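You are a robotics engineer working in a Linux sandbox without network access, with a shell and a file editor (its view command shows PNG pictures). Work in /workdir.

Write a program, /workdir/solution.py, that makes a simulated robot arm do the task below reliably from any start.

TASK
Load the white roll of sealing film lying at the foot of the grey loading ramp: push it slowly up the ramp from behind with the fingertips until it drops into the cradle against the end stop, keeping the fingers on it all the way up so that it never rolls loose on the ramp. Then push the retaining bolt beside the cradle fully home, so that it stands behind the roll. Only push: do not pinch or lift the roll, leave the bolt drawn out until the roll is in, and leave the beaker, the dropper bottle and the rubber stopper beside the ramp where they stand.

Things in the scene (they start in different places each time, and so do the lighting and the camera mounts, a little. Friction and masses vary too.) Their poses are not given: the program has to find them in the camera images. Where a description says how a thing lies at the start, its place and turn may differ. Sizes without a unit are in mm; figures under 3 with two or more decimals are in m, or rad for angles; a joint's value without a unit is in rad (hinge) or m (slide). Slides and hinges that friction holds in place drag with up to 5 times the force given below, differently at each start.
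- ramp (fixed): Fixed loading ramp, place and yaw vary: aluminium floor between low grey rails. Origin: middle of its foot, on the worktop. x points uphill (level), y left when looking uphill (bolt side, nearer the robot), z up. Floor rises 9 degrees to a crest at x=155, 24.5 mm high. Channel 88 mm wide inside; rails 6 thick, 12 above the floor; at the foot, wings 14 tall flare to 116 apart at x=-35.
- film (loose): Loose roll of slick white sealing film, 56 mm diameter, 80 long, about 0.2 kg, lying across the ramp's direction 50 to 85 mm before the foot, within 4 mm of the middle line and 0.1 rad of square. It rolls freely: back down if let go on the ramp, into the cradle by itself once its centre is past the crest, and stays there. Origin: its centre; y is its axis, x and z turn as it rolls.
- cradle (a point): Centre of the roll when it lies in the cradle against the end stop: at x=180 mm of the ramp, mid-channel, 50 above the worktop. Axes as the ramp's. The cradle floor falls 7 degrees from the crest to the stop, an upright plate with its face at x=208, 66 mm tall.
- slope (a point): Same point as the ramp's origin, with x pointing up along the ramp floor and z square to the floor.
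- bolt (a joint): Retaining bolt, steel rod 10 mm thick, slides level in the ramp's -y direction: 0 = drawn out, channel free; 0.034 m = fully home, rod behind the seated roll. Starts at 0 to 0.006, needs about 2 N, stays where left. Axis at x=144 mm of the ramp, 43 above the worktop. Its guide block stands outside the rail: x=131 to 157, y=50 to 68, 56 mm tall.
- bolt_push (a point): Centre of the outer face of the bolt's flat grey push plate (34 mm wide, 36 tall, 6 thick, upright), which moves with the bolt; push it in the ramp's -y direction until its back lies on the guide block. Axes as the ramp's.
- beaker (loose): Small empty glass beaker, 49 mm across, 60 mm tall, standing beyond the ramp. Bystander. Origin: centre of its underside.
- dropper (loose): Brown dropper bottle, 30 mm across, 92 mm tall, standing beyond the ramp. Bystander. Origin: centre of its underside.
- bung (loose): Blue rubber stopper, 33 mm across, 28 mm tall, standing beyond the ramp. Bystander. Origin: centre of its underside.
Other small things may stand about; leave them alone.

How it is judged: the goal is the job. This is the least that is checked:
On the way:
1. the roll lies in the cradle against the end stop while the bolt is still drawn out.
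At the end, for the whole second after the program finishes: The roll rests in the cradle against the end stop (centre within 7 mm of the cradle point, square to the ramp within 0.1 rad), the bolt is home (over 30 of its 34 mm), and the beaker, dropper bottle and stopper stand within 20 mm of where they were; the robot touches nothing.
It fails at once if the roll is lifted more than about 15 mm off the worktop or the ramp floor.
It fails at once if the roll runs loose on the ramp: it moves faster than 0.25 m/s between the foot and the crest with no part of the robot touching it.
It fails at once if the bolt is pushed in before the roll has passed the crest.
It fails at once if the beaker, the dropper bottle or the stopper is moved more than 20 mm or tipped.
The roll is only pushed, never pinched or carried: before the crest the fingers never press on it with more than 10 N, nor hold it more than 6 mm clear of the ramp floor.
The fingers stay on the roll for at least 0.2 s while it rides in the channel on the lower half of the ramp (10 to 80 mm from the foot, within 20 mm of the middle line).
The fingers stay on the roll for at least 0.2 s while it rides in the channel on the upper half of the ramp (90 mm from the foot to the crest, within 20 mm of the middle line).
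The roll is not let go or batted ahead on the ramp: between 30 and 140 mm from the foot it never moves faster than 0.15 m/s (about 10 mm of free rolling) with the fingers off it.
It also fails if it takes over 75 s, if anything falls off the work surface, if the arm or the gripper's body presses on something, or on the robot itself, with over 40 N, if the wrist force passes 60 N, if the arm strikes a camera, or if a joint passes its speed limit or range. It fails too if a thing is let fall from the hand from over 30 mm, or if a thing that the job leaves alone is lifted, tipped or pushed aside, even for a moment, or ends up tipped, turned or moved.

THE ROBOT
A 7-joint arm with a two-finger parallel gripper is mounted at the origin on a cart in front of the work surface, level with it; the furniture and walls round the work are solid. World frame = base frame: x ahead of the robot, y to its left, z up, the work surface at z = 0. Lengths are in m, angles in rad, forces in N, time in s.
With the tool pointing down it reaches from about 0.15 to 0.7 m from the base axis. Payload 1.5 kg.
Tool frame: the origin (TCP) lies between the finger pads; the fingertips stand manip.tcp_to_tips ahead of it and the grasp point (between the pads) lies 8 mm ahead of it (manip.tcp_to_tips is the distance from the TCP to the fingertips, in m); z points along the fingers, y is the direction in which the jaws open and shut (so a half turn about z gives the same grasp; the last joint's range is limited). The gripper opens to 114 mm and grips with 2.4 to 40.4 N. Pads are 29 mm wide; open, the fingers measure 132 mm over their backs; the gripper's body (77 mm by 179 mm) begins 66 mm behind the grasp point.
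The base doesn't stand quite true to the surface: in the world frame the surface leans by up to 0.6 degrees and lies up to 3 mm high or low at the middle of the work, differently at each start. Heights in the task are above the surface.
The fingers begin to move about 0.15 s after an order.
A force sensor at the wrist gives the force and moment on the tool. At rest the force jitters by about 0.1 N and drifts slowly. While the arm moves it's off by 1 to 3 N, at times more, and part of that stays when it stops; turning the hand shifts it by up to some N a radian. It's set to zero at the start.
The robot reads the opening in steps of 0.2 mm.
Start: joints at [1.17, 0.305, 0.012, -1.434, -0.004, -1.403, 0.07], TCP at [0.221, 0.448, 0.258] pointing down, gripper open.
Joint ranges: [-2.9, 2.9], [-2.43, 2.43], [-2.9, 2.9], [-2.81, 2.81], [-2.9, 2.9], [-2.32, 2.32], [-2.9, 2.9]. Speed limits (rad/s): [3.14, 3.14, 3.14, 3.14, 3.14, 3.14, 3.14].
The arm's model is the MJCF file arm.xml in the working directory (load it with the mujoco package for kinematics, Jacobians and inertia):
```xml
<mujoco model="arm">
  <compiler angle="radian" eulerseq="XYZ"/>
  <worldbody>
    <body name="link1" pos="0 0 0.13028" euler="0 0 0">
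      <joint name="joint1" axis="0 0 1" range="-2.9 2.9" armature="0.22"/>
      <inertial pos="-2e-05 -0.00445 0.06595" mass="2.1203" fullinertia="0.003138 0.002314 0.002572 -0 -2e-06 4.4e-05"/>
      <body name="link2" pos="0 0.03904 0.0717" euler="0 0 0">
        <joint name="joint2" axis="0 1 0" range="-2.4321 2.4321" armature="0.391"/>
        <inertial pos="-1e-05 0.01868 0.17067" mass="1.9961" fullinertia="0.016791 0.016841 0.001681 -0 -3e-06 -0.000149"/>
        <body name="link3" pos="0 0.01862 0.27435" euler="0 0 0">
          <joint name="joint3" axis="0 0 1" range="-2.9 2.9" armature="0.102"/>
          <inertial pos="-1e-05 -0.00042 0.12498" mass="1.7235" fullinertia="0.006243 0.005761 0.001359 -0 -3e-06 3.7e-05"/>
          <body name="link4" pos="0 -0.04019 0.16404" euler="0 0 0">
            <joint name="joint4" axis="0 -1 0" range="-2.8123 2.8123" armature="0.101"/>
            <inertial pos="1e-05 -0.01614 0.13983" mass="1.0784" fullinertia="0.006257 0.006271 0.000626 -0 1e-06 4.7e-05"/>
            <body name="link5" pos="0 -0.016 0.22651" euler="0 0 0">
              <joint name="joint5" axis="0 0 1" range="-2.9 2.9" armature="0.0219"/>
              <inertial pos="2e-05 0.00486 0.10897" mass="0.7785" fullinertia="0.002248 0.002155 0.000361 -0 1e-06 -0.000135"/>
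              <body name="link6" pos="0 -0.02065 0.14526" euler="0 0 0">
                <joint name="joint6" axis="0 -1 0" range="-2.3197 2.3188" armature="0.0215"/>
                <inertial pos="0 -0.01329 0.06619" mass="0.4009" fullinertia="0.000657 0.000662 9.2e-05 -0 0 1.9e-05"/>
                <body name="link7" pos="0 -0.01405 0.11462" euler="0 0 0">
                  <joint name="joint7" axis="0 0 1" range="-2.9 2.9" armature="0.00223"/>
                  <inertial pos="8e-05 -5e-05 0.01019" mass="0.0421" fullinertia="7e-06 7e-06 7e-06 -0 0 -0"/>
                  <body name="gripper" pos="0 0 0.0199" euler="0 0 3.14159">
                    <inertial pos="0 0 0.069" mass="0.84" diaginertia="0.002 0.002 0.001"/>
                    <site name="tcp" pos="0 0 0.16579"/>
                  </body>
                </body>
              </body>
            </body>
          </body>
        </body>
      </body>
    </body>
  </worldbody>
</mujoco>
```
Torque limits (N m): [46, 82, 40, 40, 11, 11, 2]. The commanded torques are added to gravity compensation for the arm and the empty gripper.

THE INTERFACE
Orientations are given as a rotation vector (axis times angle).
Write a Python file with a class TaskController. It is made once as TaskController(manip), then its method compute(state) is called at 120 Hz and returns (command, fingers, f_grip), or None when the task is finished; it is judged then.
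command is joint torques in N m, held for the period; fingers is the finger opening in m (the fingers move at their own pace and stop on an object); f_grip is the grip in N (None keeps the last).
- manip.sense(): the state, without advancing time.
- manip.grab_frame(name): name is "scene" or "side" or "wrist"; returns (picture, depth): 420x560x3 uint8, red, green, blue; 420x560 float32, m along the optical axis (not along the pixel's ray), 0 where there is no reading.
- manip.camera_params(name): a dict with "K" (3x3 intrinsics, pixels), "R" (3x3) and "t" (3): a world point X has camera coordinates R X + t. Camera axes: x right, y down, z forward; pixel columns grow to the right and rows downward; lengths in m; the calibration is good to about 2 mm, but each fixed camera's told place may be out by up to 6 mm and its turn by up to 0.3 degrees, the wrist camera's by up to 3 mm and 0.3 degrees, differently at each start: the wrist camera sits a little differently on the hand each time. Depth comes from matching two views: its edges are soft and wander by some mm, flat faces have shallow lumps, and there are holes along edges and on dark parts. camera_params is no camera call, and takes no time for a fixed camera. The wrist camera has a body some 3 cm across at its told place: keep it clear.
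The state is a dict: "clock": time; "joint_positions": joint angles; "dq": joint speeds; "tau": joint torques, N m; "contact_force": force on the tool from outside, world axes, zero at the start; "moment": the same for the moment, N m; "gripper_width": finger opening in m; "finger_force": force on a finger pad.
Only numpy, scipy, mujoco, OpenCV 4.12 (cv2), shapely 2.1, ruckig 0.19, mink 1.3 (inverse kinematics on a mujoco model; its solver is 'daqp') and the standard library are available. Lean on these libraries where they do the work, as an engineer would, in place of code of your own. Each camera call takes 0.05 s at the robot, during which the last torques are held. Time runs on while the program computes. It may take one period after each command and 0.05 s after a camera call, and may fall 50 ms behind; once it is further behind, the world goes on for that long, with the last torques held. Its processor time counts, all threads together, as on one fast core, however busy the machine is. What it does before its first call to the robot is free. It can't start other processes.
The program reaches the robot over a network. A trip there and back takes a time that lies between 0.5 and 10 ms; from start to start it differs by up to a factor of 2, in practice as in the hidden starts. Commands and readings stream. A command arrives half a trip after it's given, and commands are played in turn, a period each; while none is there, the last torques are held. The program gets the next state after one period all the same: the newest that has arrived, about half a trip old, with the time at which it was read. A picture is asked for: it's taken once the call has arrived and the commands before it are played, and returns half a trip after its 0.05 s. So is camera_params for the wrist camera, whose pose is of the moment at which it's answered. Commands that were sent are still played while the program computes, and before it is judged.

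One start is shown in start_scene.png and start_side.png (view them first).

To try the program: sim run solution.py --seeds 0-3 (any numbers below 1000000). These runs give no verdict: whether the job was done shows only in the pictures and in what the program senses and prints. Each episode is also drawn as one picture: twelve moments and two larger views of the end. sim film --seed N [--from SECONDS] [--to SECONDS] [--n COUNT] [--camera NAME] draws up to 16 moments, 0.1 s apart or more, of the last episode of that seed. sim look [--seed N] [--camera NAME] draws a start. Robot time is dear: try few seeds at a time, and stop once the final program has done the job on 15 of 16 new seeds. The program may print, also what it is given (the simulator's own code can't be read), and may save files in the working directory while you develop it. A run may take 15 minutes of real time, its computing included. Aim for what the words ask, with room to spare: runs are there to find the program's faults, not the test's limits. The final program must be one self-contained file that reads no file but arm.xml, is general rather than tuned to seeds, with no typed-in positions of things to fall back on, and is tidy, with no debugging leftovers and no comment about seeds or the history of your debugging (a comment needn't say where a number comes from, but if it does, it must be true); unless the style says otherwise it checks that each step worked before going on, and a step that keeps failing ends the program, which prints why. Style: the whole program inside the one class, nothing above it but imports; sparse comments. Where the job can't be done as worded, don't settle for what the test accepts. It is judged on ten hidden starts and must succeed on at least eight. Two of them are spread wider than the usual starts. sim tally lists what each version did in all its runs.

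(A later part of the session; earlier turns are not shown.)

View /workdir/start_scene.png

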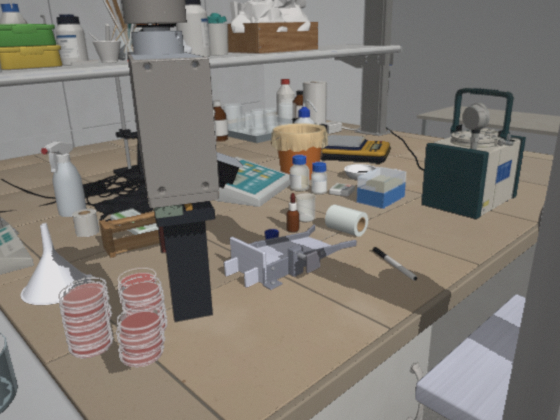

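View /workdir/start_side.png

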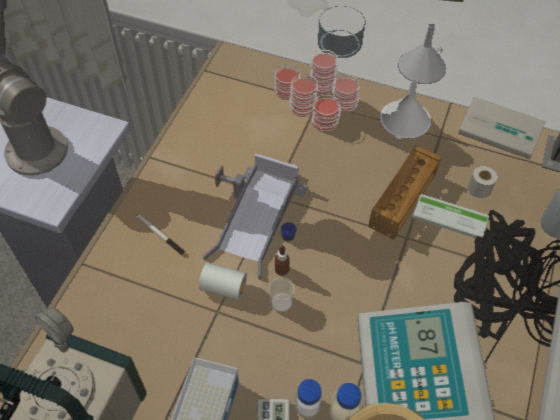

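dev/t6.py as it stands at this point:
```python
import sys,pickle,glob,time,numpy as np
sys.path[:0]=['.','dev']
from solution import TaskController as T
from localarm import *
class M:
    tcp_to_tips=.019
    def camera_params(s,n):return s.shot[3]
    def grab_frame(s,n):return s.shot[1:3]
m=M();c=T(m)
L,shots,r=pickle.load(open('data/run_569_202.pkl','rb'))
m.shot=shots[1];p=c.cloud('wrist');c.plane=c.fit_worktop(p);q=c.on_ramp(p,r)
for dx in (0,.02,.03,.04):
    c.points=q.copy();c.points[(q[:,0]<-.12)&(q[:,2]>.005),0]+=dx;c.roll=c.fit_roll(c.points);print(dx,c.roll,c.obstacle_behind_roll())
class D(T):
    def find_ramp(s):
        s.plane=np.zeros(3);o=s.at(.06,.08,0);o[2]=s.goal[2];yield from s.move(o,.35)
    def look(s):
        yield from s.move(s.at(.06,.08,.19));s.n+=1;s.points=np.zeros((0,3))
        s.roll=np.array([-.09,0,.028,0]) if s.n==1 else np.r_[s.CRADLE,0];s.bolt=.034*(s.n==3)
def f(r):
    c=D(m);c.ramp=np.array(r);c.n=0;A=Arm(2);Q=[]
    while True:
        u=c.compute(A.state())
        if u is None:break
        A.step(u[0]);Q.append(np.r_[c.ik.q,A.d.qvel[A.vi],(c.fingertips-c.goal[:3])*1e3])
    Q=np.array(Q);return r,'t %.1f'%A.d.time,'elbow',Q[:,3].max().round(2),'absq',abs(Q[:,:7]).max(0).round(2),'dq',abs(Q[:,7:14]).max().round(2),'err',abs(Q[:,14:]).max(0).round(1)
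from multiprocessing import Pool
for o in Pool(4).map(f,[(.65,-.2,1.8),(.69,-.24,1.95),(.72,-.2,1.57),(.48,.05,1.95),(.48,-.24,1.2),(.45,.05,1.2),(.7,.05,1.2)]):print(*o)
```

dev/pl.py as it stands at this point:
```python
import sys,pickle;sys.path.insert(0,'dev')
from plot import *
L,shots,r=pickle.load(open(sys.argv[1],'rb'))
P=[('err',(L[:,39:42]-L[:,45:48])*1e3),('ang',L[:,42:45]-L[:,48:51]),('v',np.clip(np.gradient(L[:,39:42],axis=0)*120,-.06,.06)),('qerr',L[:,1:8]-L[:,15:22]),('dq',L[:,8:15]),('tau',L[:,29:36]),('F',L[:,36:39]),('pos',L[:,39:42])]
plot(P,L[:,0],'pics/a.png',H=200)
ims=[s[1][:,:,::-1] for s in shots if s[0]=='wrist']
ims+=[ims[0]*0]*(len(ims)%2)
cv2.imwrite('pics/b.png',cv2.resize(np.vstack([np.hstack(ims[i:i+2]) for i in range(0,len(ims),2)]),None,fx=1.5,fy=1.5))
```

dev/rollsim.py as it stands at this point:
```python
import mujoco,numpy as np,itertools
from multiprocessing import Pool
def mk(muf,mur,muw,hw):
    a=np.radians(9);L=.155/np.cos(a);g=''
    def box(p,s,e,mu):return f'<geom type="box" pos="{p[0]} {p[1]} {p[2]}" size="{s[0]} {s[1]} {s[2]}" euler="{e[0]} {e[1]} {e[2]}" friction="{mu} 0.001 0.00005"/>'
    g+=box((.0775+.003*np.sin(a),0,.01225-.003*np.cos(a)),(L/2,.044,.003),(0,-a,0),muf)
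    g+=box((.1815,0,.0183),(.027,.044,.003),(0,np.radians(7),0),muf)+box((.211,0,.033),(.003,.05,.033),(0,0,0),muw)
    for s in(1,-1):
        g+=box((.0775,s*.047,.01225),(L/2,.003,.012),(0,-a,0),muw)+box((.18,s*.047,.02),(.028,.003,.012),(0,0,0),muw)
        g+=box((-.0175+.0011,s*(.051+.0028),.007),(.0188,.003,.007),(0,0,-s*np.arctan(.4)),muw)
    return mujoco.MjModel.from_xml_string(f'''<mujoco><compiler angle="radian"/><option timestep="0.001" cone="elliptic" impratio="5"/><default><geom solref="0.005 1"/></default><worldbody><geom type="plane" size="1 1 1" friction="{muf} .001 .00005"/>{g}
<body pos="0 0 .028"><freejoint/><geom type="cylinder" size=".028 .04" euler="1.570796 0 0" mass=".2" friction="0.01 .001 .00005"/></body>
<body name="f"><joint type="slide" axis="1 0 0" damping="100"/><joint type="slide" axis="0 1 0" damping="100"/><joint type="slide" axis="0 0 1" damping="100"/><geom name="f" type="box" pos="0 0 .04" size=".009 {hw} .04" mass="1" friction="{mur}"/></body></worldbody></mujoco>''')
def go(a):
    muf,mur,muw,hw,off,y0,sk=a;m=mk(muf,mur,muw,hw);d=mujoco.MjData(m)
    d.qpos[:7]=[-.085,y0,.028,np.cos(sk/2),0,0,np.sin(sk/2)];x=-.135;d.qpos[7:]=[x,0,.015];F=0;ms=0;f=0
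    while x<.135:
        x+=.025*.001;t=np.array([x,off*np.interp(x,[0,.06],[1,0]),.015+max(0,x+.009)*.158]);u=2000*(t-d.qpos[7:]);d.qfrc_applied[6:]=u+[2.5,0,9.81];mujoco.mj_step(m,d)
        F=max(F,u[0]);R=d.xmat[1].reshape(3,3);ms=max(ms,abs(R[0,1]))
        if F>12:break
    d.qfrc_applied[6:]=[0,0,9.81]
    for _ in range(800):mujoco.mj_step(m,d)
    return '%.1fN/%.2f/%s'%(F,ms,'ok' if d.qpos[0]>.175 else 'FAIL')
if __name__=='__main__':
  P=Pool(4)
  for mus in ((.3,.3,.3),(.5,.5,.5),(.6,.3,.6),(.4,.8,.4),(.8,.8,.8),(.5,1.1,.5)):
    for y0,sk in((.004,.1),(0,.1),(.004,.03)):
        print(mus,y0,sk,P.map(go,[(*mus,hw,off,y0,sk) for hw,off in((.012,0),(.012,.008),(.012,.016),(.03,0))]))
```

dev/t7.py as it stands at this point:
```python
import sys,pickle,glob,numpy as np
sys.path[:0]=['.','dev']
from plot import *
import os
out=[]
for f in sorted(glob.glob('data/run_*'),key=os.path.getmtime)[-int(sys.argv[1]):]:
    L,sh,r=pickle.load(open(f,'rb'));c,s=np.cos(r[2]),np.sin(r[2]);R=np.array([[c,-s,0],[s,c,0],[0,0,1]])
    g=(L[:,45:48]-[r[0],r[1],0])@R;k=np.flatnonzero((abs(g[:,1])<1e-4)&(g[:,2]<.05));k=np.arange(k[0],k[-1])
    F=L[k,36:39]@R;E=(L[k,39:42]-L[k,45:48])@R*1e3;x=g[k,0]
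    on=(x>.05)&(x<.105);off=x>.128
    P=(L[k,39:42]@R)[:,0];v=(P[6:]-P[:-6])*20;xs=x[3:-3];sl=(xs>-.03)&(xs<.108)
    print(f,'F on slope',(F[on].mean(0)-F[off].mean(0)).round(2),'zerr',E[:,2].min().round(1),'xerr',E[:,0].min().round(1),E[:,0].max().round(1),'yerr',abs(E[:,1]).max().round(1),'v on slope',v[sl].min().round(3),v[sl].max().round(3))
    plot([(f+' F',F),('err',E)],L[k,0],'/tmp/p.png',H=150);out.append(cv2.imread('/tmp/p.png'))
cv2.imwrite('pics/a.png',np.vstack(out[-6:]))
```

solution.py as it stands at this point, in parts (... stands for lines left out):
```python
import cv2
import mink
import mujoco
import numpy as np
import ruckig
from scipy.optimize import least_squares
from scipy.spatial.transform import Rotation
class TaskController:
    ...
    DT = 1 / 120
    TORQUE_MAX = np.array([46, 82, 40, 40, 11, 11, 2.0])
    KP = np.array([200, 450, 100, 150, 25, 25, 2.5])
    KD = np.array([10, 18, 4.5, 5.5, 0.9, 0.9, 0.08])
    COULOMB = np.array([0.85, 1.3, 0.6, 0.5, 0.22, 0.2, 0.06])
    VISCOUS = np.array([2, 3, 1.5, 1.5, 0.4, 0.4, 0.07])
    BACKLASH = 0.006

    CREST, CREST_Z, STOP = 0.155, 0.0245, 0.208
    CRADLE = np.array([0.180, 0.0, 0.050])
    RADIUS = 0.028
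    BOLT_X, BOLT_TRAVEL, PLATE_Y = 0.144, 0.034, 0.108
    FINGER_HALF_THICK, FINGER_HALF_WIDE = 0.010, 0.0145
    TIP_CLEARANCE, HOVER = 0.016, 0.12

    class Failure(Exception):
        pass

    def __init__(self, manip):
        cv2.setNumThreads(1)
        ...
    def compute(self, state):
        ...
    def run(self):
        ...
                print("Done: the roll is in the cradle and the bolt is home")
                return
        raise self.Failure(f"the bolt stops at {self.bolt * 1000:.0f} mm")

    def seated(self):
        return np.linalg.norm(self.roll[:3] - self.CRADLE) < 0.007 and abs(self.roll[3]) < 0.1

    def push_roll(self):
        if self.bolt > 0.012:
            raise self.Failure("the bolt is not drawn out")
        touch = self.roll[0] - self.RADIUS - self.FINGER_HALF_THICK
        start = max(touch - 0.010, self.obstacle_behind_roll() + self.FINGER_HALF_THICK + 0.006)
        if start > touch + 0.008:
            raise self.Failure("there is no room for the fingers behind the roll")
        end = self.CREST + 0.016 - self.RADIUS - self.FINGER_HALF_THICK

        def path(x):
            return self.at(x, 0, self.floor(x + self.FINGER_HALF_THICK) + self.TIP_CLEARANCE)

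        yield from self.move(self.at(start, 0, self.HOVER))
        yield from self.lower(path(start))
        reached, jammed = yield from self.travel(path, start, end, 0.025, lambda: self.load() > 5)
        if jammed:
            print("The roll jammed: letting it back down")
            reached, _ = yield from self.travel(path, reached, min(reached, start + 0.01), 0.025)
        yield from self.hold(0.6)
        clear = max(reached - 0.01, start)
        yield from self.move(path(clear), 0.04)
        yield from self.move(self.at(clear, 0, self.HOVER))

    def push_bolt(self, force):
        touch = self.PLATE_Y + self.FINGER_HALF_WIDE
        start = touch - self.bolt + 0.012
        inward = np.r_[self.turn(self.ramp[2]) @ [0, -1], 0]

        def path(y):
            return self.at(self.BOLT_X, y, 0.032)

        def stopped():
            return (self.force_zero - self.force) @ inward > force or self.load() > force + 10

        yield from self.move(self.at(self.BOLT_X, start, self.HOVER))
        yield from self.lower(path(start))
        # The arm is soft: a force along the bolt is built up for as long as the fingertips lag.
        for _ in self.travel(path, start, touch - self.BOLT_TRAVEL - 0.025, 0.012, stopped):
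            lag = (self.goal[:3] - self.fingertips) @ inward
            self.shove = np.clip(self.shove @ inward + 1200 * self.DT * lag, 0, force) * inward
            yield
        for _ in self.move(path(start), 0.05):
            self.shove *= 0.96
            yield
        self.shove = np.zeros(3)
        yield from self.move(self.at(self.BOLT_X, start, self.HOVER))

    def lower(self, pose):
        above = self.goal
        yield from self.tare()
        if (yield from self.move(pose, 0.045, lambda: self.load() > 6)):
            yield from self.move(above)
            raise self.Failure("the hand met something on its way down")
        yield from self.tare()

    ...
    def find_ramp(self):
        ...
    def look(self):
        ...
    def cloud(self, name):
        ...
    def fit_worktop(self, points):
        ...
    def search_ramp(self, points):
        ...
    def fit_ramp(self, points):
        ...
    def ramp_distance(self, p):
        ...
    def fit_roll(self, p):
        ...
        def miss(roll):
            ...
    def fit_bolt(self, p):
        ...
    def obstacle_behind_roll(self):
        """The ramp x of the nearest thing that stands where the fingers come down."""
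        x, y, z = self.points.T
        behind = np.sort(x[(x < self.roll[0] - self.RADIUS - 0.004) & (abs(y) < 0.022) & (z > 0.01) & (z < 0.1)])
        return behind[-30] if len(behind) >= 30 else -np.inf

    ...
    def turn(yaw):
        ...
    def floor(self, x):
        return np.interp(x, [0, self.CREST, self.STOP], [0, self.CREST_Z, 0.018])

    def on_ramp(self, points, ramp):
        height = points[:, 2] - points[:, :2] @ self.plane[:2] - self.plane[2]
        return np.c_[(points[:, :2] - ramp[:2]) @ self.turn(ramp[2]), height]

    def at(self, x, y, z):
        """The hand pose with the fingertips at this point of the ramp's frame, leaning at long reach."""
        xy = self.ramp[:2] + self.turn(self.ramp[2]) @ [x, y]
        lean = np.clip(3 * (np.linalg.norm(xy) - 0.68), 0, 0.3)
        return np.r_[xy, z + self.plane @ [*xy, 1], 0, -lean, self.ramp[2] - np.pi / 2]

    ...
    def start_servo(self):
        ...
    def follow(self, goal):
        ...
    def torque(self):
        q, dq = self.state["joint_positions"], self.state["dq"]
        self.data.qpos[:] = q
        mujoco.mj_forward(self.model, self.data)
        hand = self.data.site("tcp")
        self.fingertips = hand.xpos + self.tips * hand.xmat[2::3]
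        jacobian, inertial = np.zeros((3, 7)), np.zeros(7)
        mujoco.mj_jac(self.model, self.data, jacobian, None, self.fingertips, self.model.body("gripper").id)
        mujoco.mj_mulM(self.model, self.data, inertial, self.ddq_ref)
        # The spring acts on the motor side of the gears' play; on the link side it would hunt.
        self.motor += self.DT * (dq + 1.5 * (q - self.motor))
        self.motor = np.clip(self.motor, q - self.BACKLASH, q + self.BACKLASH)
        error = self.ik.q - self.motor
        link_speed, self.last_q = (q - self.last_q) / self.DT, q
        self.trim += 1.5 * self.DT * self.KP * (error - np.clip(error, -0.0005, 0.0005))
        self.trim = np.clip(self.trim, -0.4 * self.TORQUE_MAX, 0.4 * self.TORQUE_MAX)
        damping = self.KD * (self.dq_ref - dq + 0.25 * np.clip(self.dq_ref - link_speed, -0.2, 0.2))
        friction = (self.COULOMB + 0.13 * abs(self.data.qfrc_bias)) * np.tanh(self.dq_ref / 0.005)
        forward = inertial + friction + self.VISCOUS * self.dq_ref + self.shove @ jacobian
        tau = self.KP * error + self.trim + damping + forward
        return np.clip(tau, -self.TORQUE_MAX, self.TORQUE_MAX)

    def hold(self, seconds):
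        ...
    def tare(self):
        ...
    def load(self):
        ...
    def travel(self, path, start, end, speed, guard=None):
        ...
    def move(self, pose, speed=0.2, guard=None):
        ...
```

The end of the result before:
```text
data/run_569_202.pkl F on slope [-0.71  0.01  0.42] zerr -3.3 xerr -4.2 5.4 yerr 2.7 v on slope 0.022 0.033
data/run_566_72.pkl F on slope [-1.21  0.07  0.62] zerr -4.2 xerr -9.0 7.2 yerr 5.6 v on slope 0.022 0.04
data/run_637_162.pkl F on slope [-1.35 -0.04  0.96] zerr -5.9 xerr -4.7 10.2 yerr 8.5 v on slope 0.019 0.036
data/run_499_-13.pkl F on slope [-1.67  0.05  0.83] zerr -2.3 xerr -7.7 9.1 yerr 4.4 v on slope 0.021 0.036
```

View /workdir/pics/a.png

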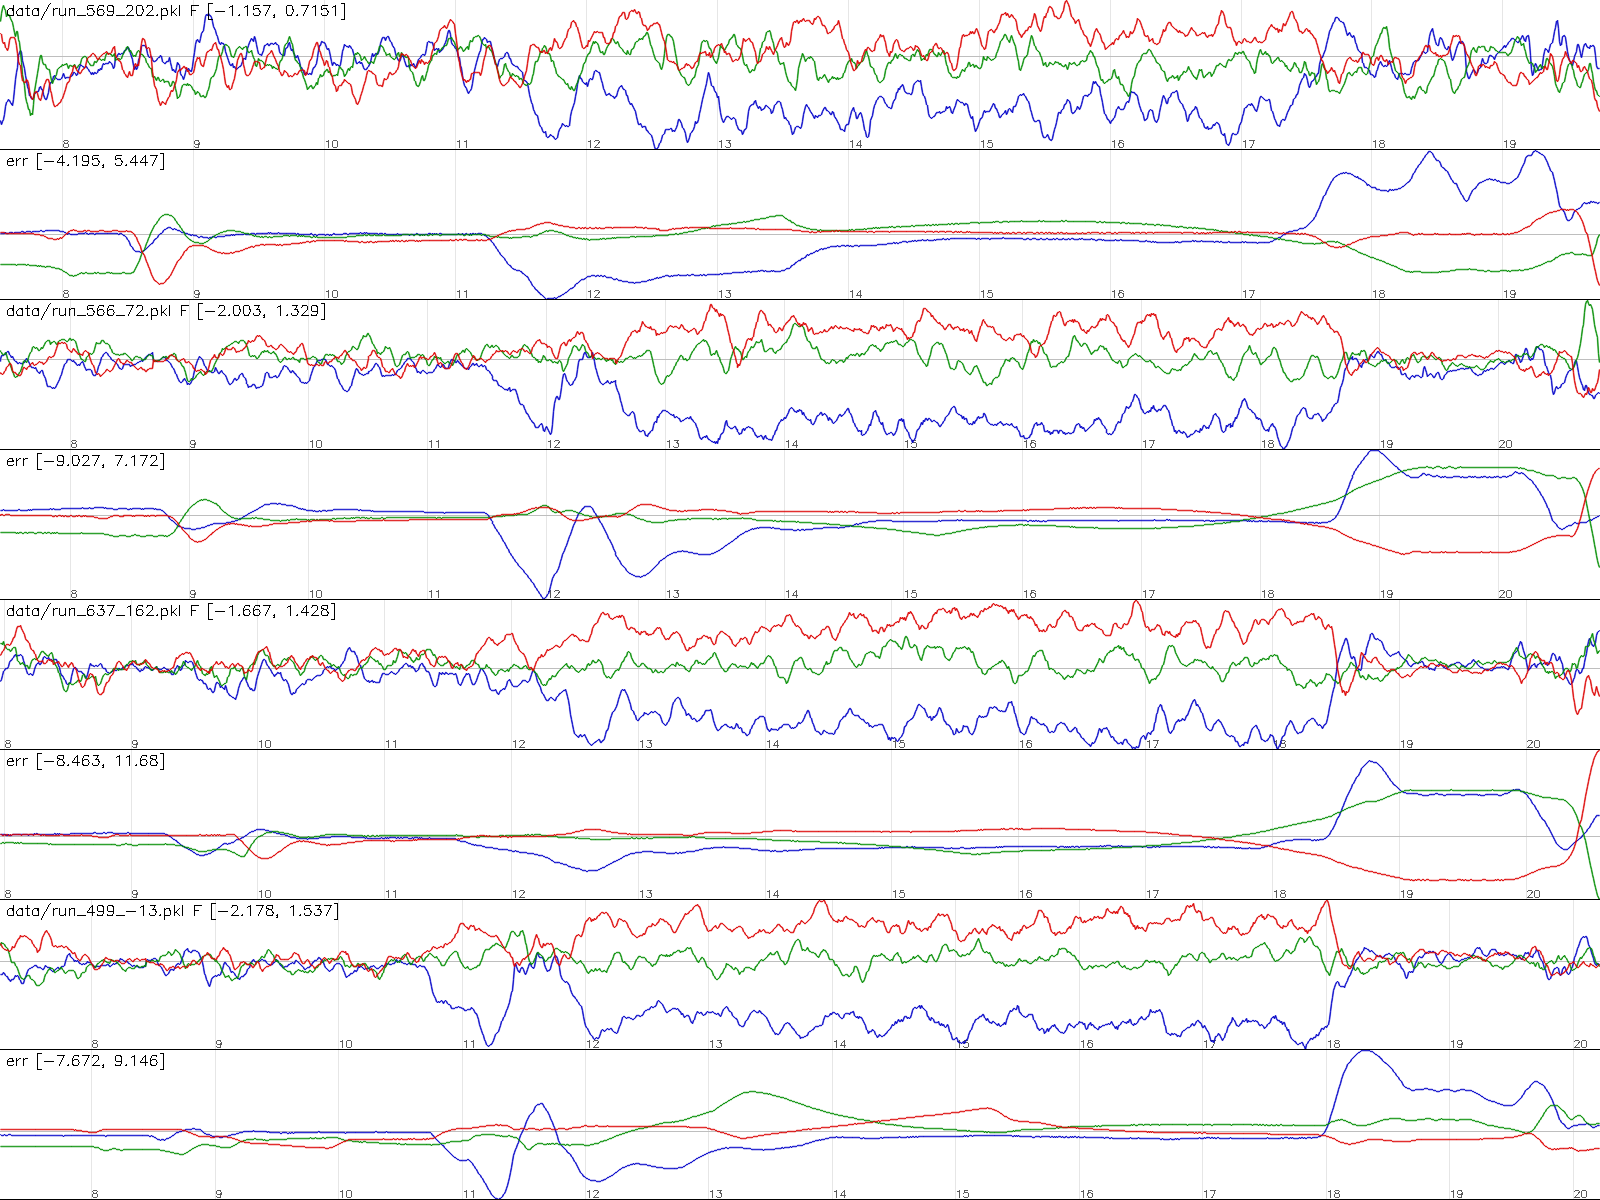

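```bash
cd /workdir; cat > dev/rollsim2.py <<'E'
import sys;sys.path.insert(0,'dev')
from rollsim import *
def go(a):
    mu,muw,y0,sk,al0,al1,z0,z1,off=a;m=mk(muw,mu,muw,.012);d=mujoco.MjData(m);g=m.geom('f').id;m.geom_sameframe[g]=0
    d.qpos[:7]=[-.085,y0,.028,np.cos(sk/2),0,0,np.sin(sk/2)];x=-.135;d.qpos[7:]=[x,0,z0];F=[0,0];ms=0;I=0;m.dof_damping[6:]=[30,30,100]
    while x<.14:
        x+=.025*.001;al=np.interp(x,[-.03,.01],[al0,al1]);m.geom_quat[g]=[np.cos(al/2),0,-np.sin(al/2),0];m.geom_pos[g]=[-.04*np.sin(al),0,.04*np.cos(al)]
        t=np.array([x,off*np.interp(x,[-.03,.03],[1,0]),np.interp(x,[-.085,-.04,0,.145],[z0,z1,z1,z1+.023])]);e=np.array([250,300,1000])*(t-d.qpos[7:]);I=I+1.5*e*.001;u=e+I;d.qfrc_applied[6:]=u+[.75,0,9.81];mujoco.mj_step(m,d)
        k=int(x>-.03);F[k]=max(F[k],-d.qfrc_constraint[6] if 0 else u[0]);ms=max(ms,abs(d.xmat[1][1]))
        if max(F)>10:break
    d.qfrc_applied[6:]=[0,0,9.81]
    for _ in range(800):mujoco.mj_step(m,d)
    return '%4.1f,%4.1f/%.2f%s'%(*F,ms,' ' if d.qpos[0]>.175 else 'X')
if __name__=='__main__':
  P=Pool(4);opts=[(0,0,.016,.016,0),(.1,.25,.016,.016,0),(.1,.25,.012,.02,0),(.25,.25,.015,.015,0),(.35,.35,.014,.014,0),(.1,.25,.016,.016,-.005)]
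  print(opts)
  for mu,muw in ((.6,.3),(.6,.45),(.55,.55),(.65,.65),(.75,.4),(.75,.75)):
    for y0,sk in((.001,.07),(.004,.1),(.004,.03)):
        print(mu,muw,y0,sk,'\t',*P.map(go,[(mu,muw,y0,sk,*o) for o in opts]),sep='  ')
E
python dev/rollsim2.py
```

```text
[(0, 0, 0.016, 0.016, 0), (0.1, 0.25, 0.016, 0.016, 0), (0.1, 0.25, 0.012, 0.02, 0), (0.25, 0.25, 0.015, 0.015, 0), (0.35, 0.35, 0.014, 0.014, 0), (0.1, 0.25, 0.016, 0.016, -0.005)]
0.6  0.3  0.001  0.07  	   3.8, 1.1/0.14    3.7, 0.8/0.14    3.4, 0.8/0.13    3.4, 0.8/0.14    3.3, 0.7/0.15    3.2, 0.9/0.16 
0.6  0.3  0.004  0.1  	   4.7, 1.1/0.15    4.6, 0.8/0.15    4.0, 0.8/0.12    3.8, 0.8/0.15    3.2, 0.7/0.13    3.3, 0.9/0.16 
0.6  0.3  0.004  0.03  	   4.6, 1.1/0.15    4.6, 0.8/0.15    4.0, 0.8/0.12    3.5, 0.8/0.12    3.1, 0.7/0.13    3.2, 0.9/0.16 
0.6  0.45  0.001  0.07  	   4.4, 1.1/0.14    4.3, 0.8/0.15    3.7, 0.8/0.11    4.1, 0.8/0.15    3.9, 0.7/0.16    3.5, 0.9/0.15 
0.6  0.45  0.004  0.1  	   5.3, 1.1/0.15    5.0, 0.8/0.15    2.4, 0.9/0.10    4.4, 0.8/0.14    3.9, 0.7/0.15    5.0, 7.6/1.00 
0.6  0.45  0.004  0.03  	   5.1, 1.1/0.15    5.1, 0.8/0.15    5.0, 0.8/0.14    4.6, 0.8/0.17    3.8, 0.8/0.14    4.1, 0.9/0.17 
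0.55  0.55  0.001  0.07  	   4.7, 1.2/0.14    4.5, 0.8/0.15    4.6, 0.8/0.14    3.9, 0.7/0.13    3.6, 0.7/0.15    7.3,10.0/0.41X
0.55  0.55  0.004  0.1  	   6.8,10.0/0.99X   6.6,10.0/1.00X   6.5, 5.3/0.99    6.0, 5.4/0.99    4.9, 1.1/0.99X   4.8,10.0/1.00X
0.55  0.55  0.004  0.03  	   5.6, 1.0/0.17    5.5, 0.7/0.17    5.2, 0.7/0.15    4.2, 0.7/0.14    3.6, 0.7/0.14    4.3, 0.9/0.22 
0.65  0.65  0.001  0.07  	   9.8, 9.7/0.35    9.0,10.0/0.40X   5.7, 1.5/0.17    5.7, 0.9/0.18    7.7, 8.9/0.40    7.5,10.0/0.46X
0.65  0.65  0.004  0.1  	   7.2,10.0/0.99X   6.9,10.0/0.99X   7.0,10.0/1.00X   6.4,10.0/1.00X   5.9,10.0/1.00X   5.5,10.0/0.99X
0.65  0.65  0.004  0.03  	   8.6, 2.3/0.27    7.9, 2.5/0.28    7.8, 2.8/0.29    7.7, 4.9/0.32    7.2, 5.3/0.34    7.6,10.0/0.46X
0.75  0.4  0.001  0.07  	   4.4, 2.0/0.15    4.1, 1.3/0.14    4.1, 1.3/0.14    4.0, 1.1/0.14    3.9, 1.0/0.15    3.9, 1.4/0.16 
0.75  0.4  0.004  0.1  	   5.6, 1.9/0.15    5.5, 1.2/0.15    5.4, 1.2/0.14    5.3, 1.1/0.16    5.1, 1.0/0.16    3.1, 1.4/0.13 
0.75  0.4  0.004  0.03  	   5.1, 2.0/0.15    5.0, 1.3/0.15    4.9, 1.3/0.14    5.0, 1.1/0.15    4.8, 1.0/0.16    4.6, 1.2/0.16 
0.75  0.75  0.001  0.07  	  10.0, 0.0/0.37X   9.5,10.0/0.45X   9.2,10.0/0.43X   8.4,10.0/0.45X   8.0,10.0/0.46X   7.9,10.0/0.48X
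0.75  0.75  0.004  0.1  	   7.9,10.0/0.99X   7.2,10.0/0.99X   7.5,10.0/1.00X   6.8,10.0/0.99X   6.4,10.0/0.99X   6.1,10.0/0.99X
0.75  0.75  0.004  0.03  	  10.0, 0.0/0.33X   9.8,10.0/0.41X   9.4,10.0/0.42X   8.7,10.0/0.44X   8.4,10.0/0.45X   8.1,10.0/0.47X
```

```bash
cd /workdir; sed -i 's/box((.0775,s\*.047,.01225),(L\/2,.003,.012)/box((.0795,s*.047,.01255),(L\/2,.003,.012)/' dev/rollsim.py; python - <<'E'
s=open('/workdir/dev/rollsim2.py').read()
s=s.replace("off*np.interp(x,[-.03,.03],[1,0])","np.interp(x,[-.085,-.055,0],[*off,0])")
s=s[:s.index("opts=")]+'''opts=[(0,0,.016,.016,(0,0)),(.1,.25,.016,.016,(0,0)),(.1,.25,.012,.02,(0,0)),(.1,.25,.016,.016,(.012,0)),(.1,.25,.013,.019,(.012,0)),(.1,.25,.013,.019,(.02,.004))]
  print(opts)
  for mu,muw in ((.6,.3),(.6,.45),(.55,.55),(.65,.65),(.75,.4),(.75,.75)):
    for y0,sk in((.001,.07),(.004,.1),(.004,.03)):
        print(mu,muw,y0,sk,'\\t',*P.map(go,[(mu,muw,y0,sk,*o) for o in opts]),sep='  ')
'''
open('/workdir/dev/rollsim2.py','w').write(s)
E
python dev/rollsim2.py; sim film --seed 3 --from 11 --to 13.2 --n 12 --camera wrist
```

```text
[(0, 0, 0.016, 0.016, (0, 0)), (0.1, 0.25, 0.016, 0.016, (0, 0)), (0.1, 0.25, 0.012, 0.02, (0, 0)), (0.1, 0.25, 0.016, 0.016, (0.012, 0)), (0.1, 0.25, 0.013, 0.019, (0.012, 0)), (0.1, 0.25, 0.013, 0.019, (0.02, 0.004))]
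0.6  0.3  0.001  0.07  	   1.2, 1.2/0.07    1.0, 1.0/0.07    1.0, 1.0/0.07    1.0, 1.0/0.07    1.0, 1.0/0.07    1.0, 1.0/0.07 
0.6  0.3  0.004  0.1  	   1.2, 1.2/0.10    1.0, 1.0/0.10    1.1, 1.0/0.10    1.0, 1.0/0.10    1.0, 1.0/0.10    1.0, 1.0/0.10 
0.6  0.3  0.004  0.03  	   1.2, 1.2/0.03    1.0, 1.0/0.03    1.0, 1.0/0.03    1.0, 1.0/0.03    1.0, 1.0/0.03    1.0, 1.0/0.03 
0.6  0.45  0.001  0.07  	   2.0, 1.2/0.07    1.8, 1.0/0.07    1.8, 1.0/0.07    1.3, 1.0/0.07    1.3, 1.0/0.07    1.0, 1.0/0.07 
0.6  0.45  0.004  0.1  	   2.6, 1.1/0.10    2.3, 0.9/0.10    2.4, 0.9/0.10    1.5, 1.0/0.10    1.5, 1.0/0.10    1.3, 1.0/0.10 
0.6  0.45  0.004  0.03  	   1.9, 1.2/0.03    1.7, 1.0/0.03    1.7, 1.0/0.03    1.2, 1.1/0.03    1.2, 1.1/0.03    1.0, 1.0/0.03 
0.55  0.55  0.001  0.07  	   3.1, 0.9/0.07    2.6, 0.8/0.07    2.9, 0.8/0.07    1.8, 0.9/0.08    1.7, 1.0/0.08    1.4, 0.9/0.07 
0.55  0.55  0.004  0.1  	   6.8,10.0/0.99X   6.6,10.0/1.00X   6.5, 5.3/0.99    2.8, 1.0/0.12    2.8, 1.0/0.13    1.7, 0.9/0.10 
0.55  0.55  0.004  0.03  	   2.6, 1.0/0.03    2.4, 0.8/0.03    2.4, 0.8/0.03    1.6, 0.9/0.03    1.5, 0.9/0.04    1.3, 0.9/0.03 
0.65  0.65  0.001  0.07  	   9.4, 7.6/0.32    9.0, 9.0/0.37    4.7, 1.5/0.11    3.2, 1.8/0.10    2.9, 1.9/0.10    1.7, 1.2/0.08 
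0.65  0.65  0.004  0.1  	   7.2,10.0/0.99X   6.9,10.0/0.99X   7.0,10.0/1.00X   9.0,10.0/0.53X   8.8,10.0/0.52X   2.4, 1.2/0.10 
0.65  0.65  0.004  0.03  	   5.3, 1.6/0.04    4.7, 1.2/0.05    4.2, 1.2/0.04    2.5, 1.1/0.05    2.2, 1.3/0.05    1.5, 1.4/0.03 
0.75  0.4  0.001  0.07  	   2.0, 2.1/0.07    1.6, 1.7/0.07    1.6, 1.6/0.07    1.6, 1.6/0.07    1.7, 1.7/0.07    1.5, 1.6/0.07 
0.75  0.4  0.004  0.1  	   2.1, 2.1/0.10    1.9, 1.7/0.10    1.8, 1.7/0.10    1.6, 1.6/0.10    1.6, 1.6/0.10    1.6, 1.6/0.10 
0.75  0.4  0.004  0.03  	   2.1, 2.1/0.03    1.7, 1.7/0.03    1.7, 1.7/0.03    1.7, 1.7/0.03    1.7, 1.7/0.03    1.6, 1.7/0.03 
0.75  0.75  0.001  0.07  	  10.0, 0.0/0.37X   9.5,10.0/0.45X   9.2,10.0/0.44X   6.3, 2.7/0.23    4.2, 4.1/0.16    2.1, 2.3/0.09 
0.75  0.75  0.004  0.1  	   7.9,10.0/0.99X   7.2,10.0/0.99X   7.5,10.0/1.00X   7.8,10.0/0.99X   8.9,10.0/0.57X   5.8, 2.8/0.27 
0.75  0.75  0.004  0.03  	  10.0, 0.0/0.33X   9.8,10.0/0.41X   9.4,10.0/0.43X   4.3, 3.8/0.09    3.3, 3.8/0.08    2.9, 3.0/0.05 
picture: /workdir/pics/part_0_3.png
```

View /workdir/pics/part_0_3.png

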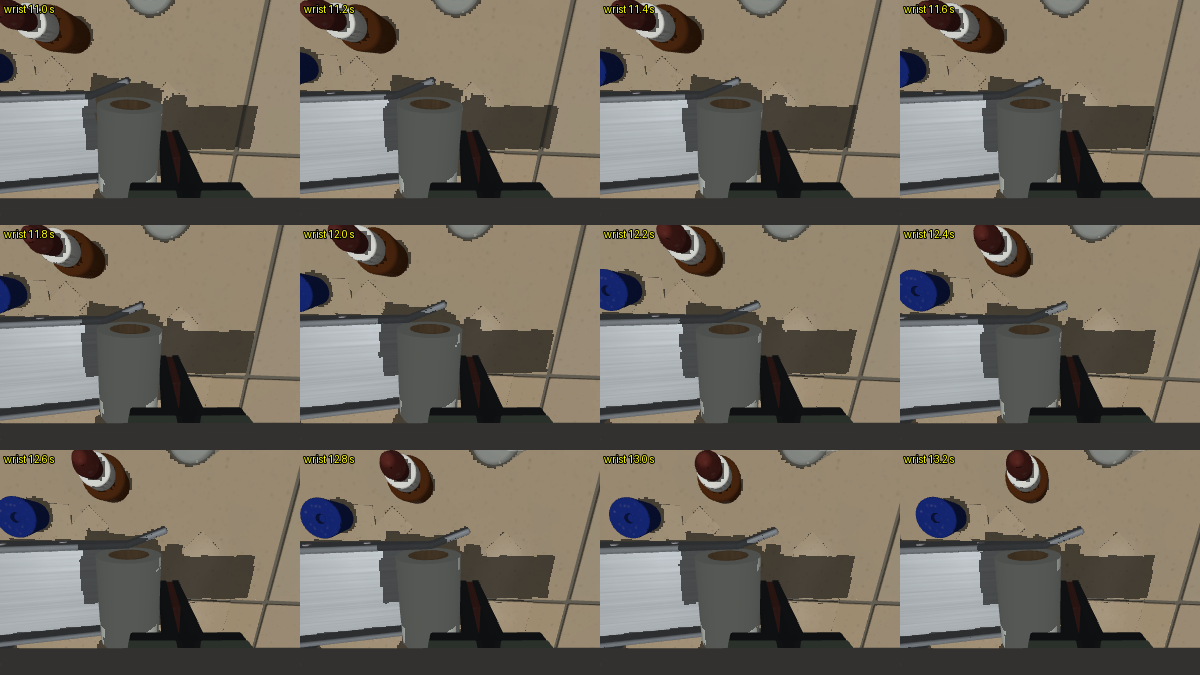

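```bash
cd /workdir; cat > dev/rollsim3.py <<'E'
import sys;sys.path.insert(0,'dev')
from rollsim import *
def go(a):
    mu,muw,x0,y0,sk,err,(al0,al1,k,xs,ys)=a;m=mk(muw,mu,muw,.012);d=mujoco.MjData(m);g=m.geom('f').id;m.geom_sameframe[g]=0
    off=np.clip(k*(y0+sk*(-x0)),-1,1);z0=.016
    d.qpos[:7]=[x0,y0,.028,np.cos(sk/2),0,0,np.sin(sk/2)];x=x0-.048;d.qpos[7:]=[x,off*ys[0],z0];F=0;ms=0;I=0;m.dof_damping[6:]=[30,30,100]
    while x<.14:
        x+=.025*.001;al=np.interp(x,[-.03,.01],[al0,al1]);m.geom_quat[g]=[np.cos(al/2),0,-np.sin(al/2),0];m.geom_pos[g]=[-.04*np.sin(al),0,.04*np.cos(al)]
        t=np.array([x,err[1]+off*np.interp(x+err[0],xs,ys),z0+max(0,x+.009)*.158]);e=np.array([250,300,1000])*(t-d.qpos[7:]);I=I+1.5*e*.001;u=e+I;d.qfrc_applied[6:]=u+[.75,0,9.81];mujoco.mj_step(m,d)
        F=max(F,u[0]);ms=max(ms,abs(d.xmat[1][1]))
        if F>10:break
    return F,ms
if __name__=='__main__':
  P=Pool(4);r=np.random.default_rng(0)
  cases=[(mu:=r.uniform(.5,.78),mu*r.uniform(.7,1),r.uniform(-.09,-.05),r.uniform(-.005,.005),r.uniform(-.12,.12),r.uniform(-.003,.003,2)) for _ in range(80)]
  for o in [(0,0,0,[0,1],[0,0]),(.1,.25,0,[0,1],[0,0]),(.1,.25,200,[-.085,-.055,0],[.02,.004,0]),(.1,.25,300,[-.08,-.05],[.02,0]),(.1,.25,200,[-.075,-.04],[.02,0]),(.1,.25,200,[-.06,-.03],[.02,0]),(.1,.25,200,[-.075,-.04],[.024,0]),(.1,.25,200,[-.075,-.04,0],[.02,.006,0]),(.1,.25,200,[-.075,-.04],[.015,0])]:
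    R=np.array(P.map(go,[(*c,o) for c in cases]));print(o,'F pct',np.percentile(R[:,0],[50,90,100]).round(1),'>5:',(R[:,0]>5).sum(),'skew',np.percentile(R[:,1],[90,100]).round(2),flush=True)
E
python dev/rollsim3.py
```

```text
(0, 0, 0, [0, 1], [0, 0]) F pct [ 2.4  6.1 10. ] >5: 11 skew [0.12 0.56]
(0.1, 0.25, 0, [0, 1], [0, 0]) F pct [ 1.8  4.7 10. ] >5: 8 skew [0.12 0.56]
(0.1, 0.25, 200, [-0.085, -0.055, 0], [0.02, 0.004, 0]) F pct [1.4 2.1 3.2] >5: 0 skew [0.11 0.13]
(0.1, 0.25, 300, [-0.08, -0.05], [0.02, 0]) F pct [1.4 2.2 3.4] >5: 0 skew [0.11 0.14]
(0.1, 0.25, 200, [-0.075, -0.04], [0.02, 0]) F pct [1.4 2.1 3.4] >5: 0 skew [0.11 0.12]
(0.1, 0.25, 200, [-0.06, -0.03], [0.02, 0]) F pct [1.4 2.2 2.8] >5: 0 skew [0.11 0.12]
(0.1, 0.25, 200, [-0.075, -0.04], [0.024, 0]) F pct [1.4 2.1 3.4] >5: 0 skew [0.11 0.12]
(0.1, 0.25, 200, [-0.075, -0.04, 0], [0.02, 0.006, 0]) F pct [1.3 1.9 2.9] >5: 0 skew [0.11 0.12]
(0.1, 0.25, 200, [-0.075, -0.04], [0.015, 0]) F pct [1.4 2.2 3.4] >5: 0 skew [0.11 0.12]
```

```bash
cd /workdir; python - <<'E'
s=open('solution.py').read()
a=s.index("    def push_roll(");b=s.index("        if jammed:")
s=s[:a]+'''    def push_roll(self):
        if self.bolt > 0.012:
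            raise self.Failure("the bolt is not drawn out")
        roll_x, roll_y, _, skew = self.roll
        obstacle = self.obstacle_behind_roll()
        touch = roll_x - self.RADIUS - self.FINGER_HALF_THICK
        start = max(touch - 0.010, obstacle + self.FINGER_HALF_THICK + 0.006)
        if start > touch + 0.008:
            raise self.Failure("there is no room for the fingers behind the roll")
        end = self.CREST + 0.018 - self.RADIUS - self.FINGER_HALF_THICK
        # Pushing nearer the end that will meet a wing keeps the roll from slewing there.
        aside = np.clip(4 * (roll_y - skew * roll_x), -0.018, 0.018)

        def path(x):
            # Leaning back, once the gripper's body has room, keeps finger friction from locking the roll.
            return self.at(x, np.interp(x, [-0.07, -0.035], [aside, 0]),
                           self.floor(x + self.FINGER_HALF_THICK) + self.TIP_CLEARANCE,
                           back=np.interp(x - obstacle, [0.06, 0.16], [0, 0.2]))

        yield from self.lower(path(start))
        reached, jammed = yield from self.travel(path, start, end, 0.025, lambda: self.load() > 6)
'''+s[b:]
s=s.replace('''        clear = max(reached - 0.01, start)
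        yield from self.move(path(clear), 0.04)
        yield from self.move(self.at(clear, 0, self.HOVER))
''','''        yield from self.move(path(max(reached - 0.01, start)), 0.04)
        yield from self.move(self.above(self.goal), 0.12)
''')
s=s.replace("        yield from self.move(self.at(self.BOLT_X, start, self.HOVER))\n        yield from self.lower","        yield from self.lower")
s=s.replace("        yield from self.move(self.at(self.BOLT_X, start, self.HOVER))\n","        yield from self.move(self.above(self.goal), 0.12)\n")
s=s.replace('''        above = self.goal
        yield from self.tare()
''','''        yield from self.move(self.above(pose))
        yield from self.tare()
''').replace("self.move(above)","self.move(self.above(pose))")
s=s.replace('''        """The ramp x of the nearest thing that stands where the fingers come down."""''','''        """The ramp x of the nearest thing behind the roll, or of the edge of the view."""''')
s=s.replace("(abs(y) < 0.022)","(abs(y) < 0.04)").replace("return behind[-30] if len(behind) >= 30 else -np.inf","return behind[-30] if len(behind) >= 30 else -0.2")
s=s.replace("def at(self, x, y, z):","def at(self, x, y, z, back=0.0):").replace("1], 0, -lean, self.ramp[2] - np.pi / 2]\n","1], back, -lean, self.ramp[2] - np.pi / 2]\n\n    def above(self, pose):\n        return np.r_[pose[:2], self.HOVER, pose[3:]]\n")
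s=s.replace("self.dq_ref / 0.005","self.dq_ref / 0.001").replace("= 0.016, 0.12","= 0.016, 0.125")
open('solution.py','w').write(s)
s=open('dev/t7.py').read()
s=s.replace("(abs(g[:,1])<1e-4)&(g[:,2]<.05));k=np.arange(k[0],k[-1])","(abs(g[:,1])<.02)&(g[:,2]<.05));k=np.arange(k[0]+80,k[-1])")
open('dev/t7.py','w').write(s)
E
OMP_NUM_THREADS=1 python dev/t6.py | tail -7; cat solution.py dev/wrap_tail.py > dev/logged.py; sim run dev/logged.py --seeds 2-3; python dev/t7.py 2; mv pics/a.png pics/c.png; python dev/pl.py $(ls -t data/run_* | sed -n 1p)
```

View /workdir/pics/c.png

View /workdir/pics/a.png

```text
(0.65, -0.2, 1.8) t 37.2 elbow -0.83 absq [1.17 0.99 0.01 1.77 0.19 1.49 0.78] dq 0.86 err [5.2 6.5 3. ]
(0.69, -0.24, 1.95) t 37.4 elbow -0.28 absq [1.17 1.15 0.01 1.68 0.32 1.57 0.97] dq 0.96 err [5.2 6.9 4. ]
(0.72, -0.2, 1.57) t 37.3 elbow -0.79 absq [1.17 0.98 0.01 1.61 0.29 1.63 0.55] dq 0.97 err [5.3 5.4 3.7]
(0.48, 0.05, 1.95) t 36.4 elbow -1.43 absq [1.17 0.59 0.01 2.23 0.25 1.4  0.53] dq 0.93 err [5.1 4.6 2.3]
(0.48, -0.24, 1.2) t 37.1 elbow -1.42 absq [1.17 0.64 0.01 2.02 0.24 1.4  0.35] dq 1.0 err [5.  4.4 2.3]
(0.45, 0.05, 1.2) t 36.5 elbow -1.43 absq [1.17 0.48 0.01 2.04 0.29 1.4  1.01] dq 0.69 err [5.  6.5 2.2]
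(0.7, 0.05, 1.2) t 36.8 elbow -0.78 absq [1.17 0.89 0.01 1.46 0.2  1.64 0.79] dq 0.89 err [6.2 6.5 3.4]
seed 2: ran (38.03 s)
  peaks (forces smoothed over 0.04 s; joint_speed as a share of its limit): {'wrist_N': 19.82, 'joint_speed': 0.26}
  printed:
    search 0.82 [ 0.637 -0.162  1.466]
    t=4.3 ramp [ 0.6364 -0.1718  1.4525] roll [-63.1   1.5  27.7 -92. ] bolt 3.7 wall -0.163
      guarded v=0.045 to 0.1107 braked False peak 0.9 N, err max mm [2.  0.9 1.6]
      guarded v=0.025 to 0.1350 braked False peak 1.6 N, err max mm [2.  8.9 1.3]
    t=23.3 ramp [ 0.6364 -0.1718  1.4525] roll [180.1  -4.3  49.4  -8.1] bolt 3.9 wall 0.148
      guarded v=0.045 to 0.0935 braked False peak 1.0 N, err max mm [2.1 0.7 2.2]
      guarded v=0.012 to 0.0721 braked True peak 18.9 N, err max mm [13.8  2.5  1.2]
    t=36.7 ramp [ 0.6364 -0.1718  1.4525] roll [179.9  -4.1  49.4  -2.8] bolt 35.3 wall 0.147
    Done: the roll is in the cradle and the bolt is home
    log 637_162
seed 3: ran (38.68 s)
  peaks (forces smoothed over 0.04 s; joint_speed as a share of its limit): {'wrist_N': 19.54, 'joint_speed': 0.27}
  printed:
    search 0.84 [ 0.566 -0.072  1.606]
    t=4.0 ramp [ 0.5565 -0.0676  1.6238] roll [-82.   -1.3  28.1 -67.4] bolt 0.6 wall -0.200
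      guarded v=0.045 to 0.1128 braked False peak 0.8 N, err max mm [2.1 1.5 1.5]
      guarded v=0.025 to 0.1350 braked False peak 1.8 N, err max mm [2.5 7.6 1.7]
    t=23.8 ramp [ 0.5565 -0.0676  1.6238] roll [180.   -3.8  49.7  -0.5] bolt 1.0 wall 0.148
      guarded v=0.045 to 0.0967 braked False peak 0.8 N, err max mm [2.4 1.5 1.8]
      guarded v=0.012 to 0.0744 braked True peak 19.5 N, err max mm [14.   1.   1.1]
    t=37.4 ramp [ 0.5565 -0.0676  1.6238] roll [179.9  -3.7  49.7   2.3] bolt 34.6 wall 0.148
    Done: the roll is in the cradle and the bolt is home
    log 566_72
seed 2 drawn, picture: /workdir/pics/film_15_2.png
seed 3 drawn, picture: /workdir/pics/film_15_3.png
2 run
data/run_637_162.pkl F on slope [-1.07  0.02  0.48] zerr -4.5 xerr -8.2 8.8 yerr 2.0 v on slope 0.0 0.048
data/run_566_72.pkl F on slope [-1.09  0.05  0.22] zerr -4.0 xerr -5.4 7.7 yerr 2.4 v on slope 0.02 0.035
```

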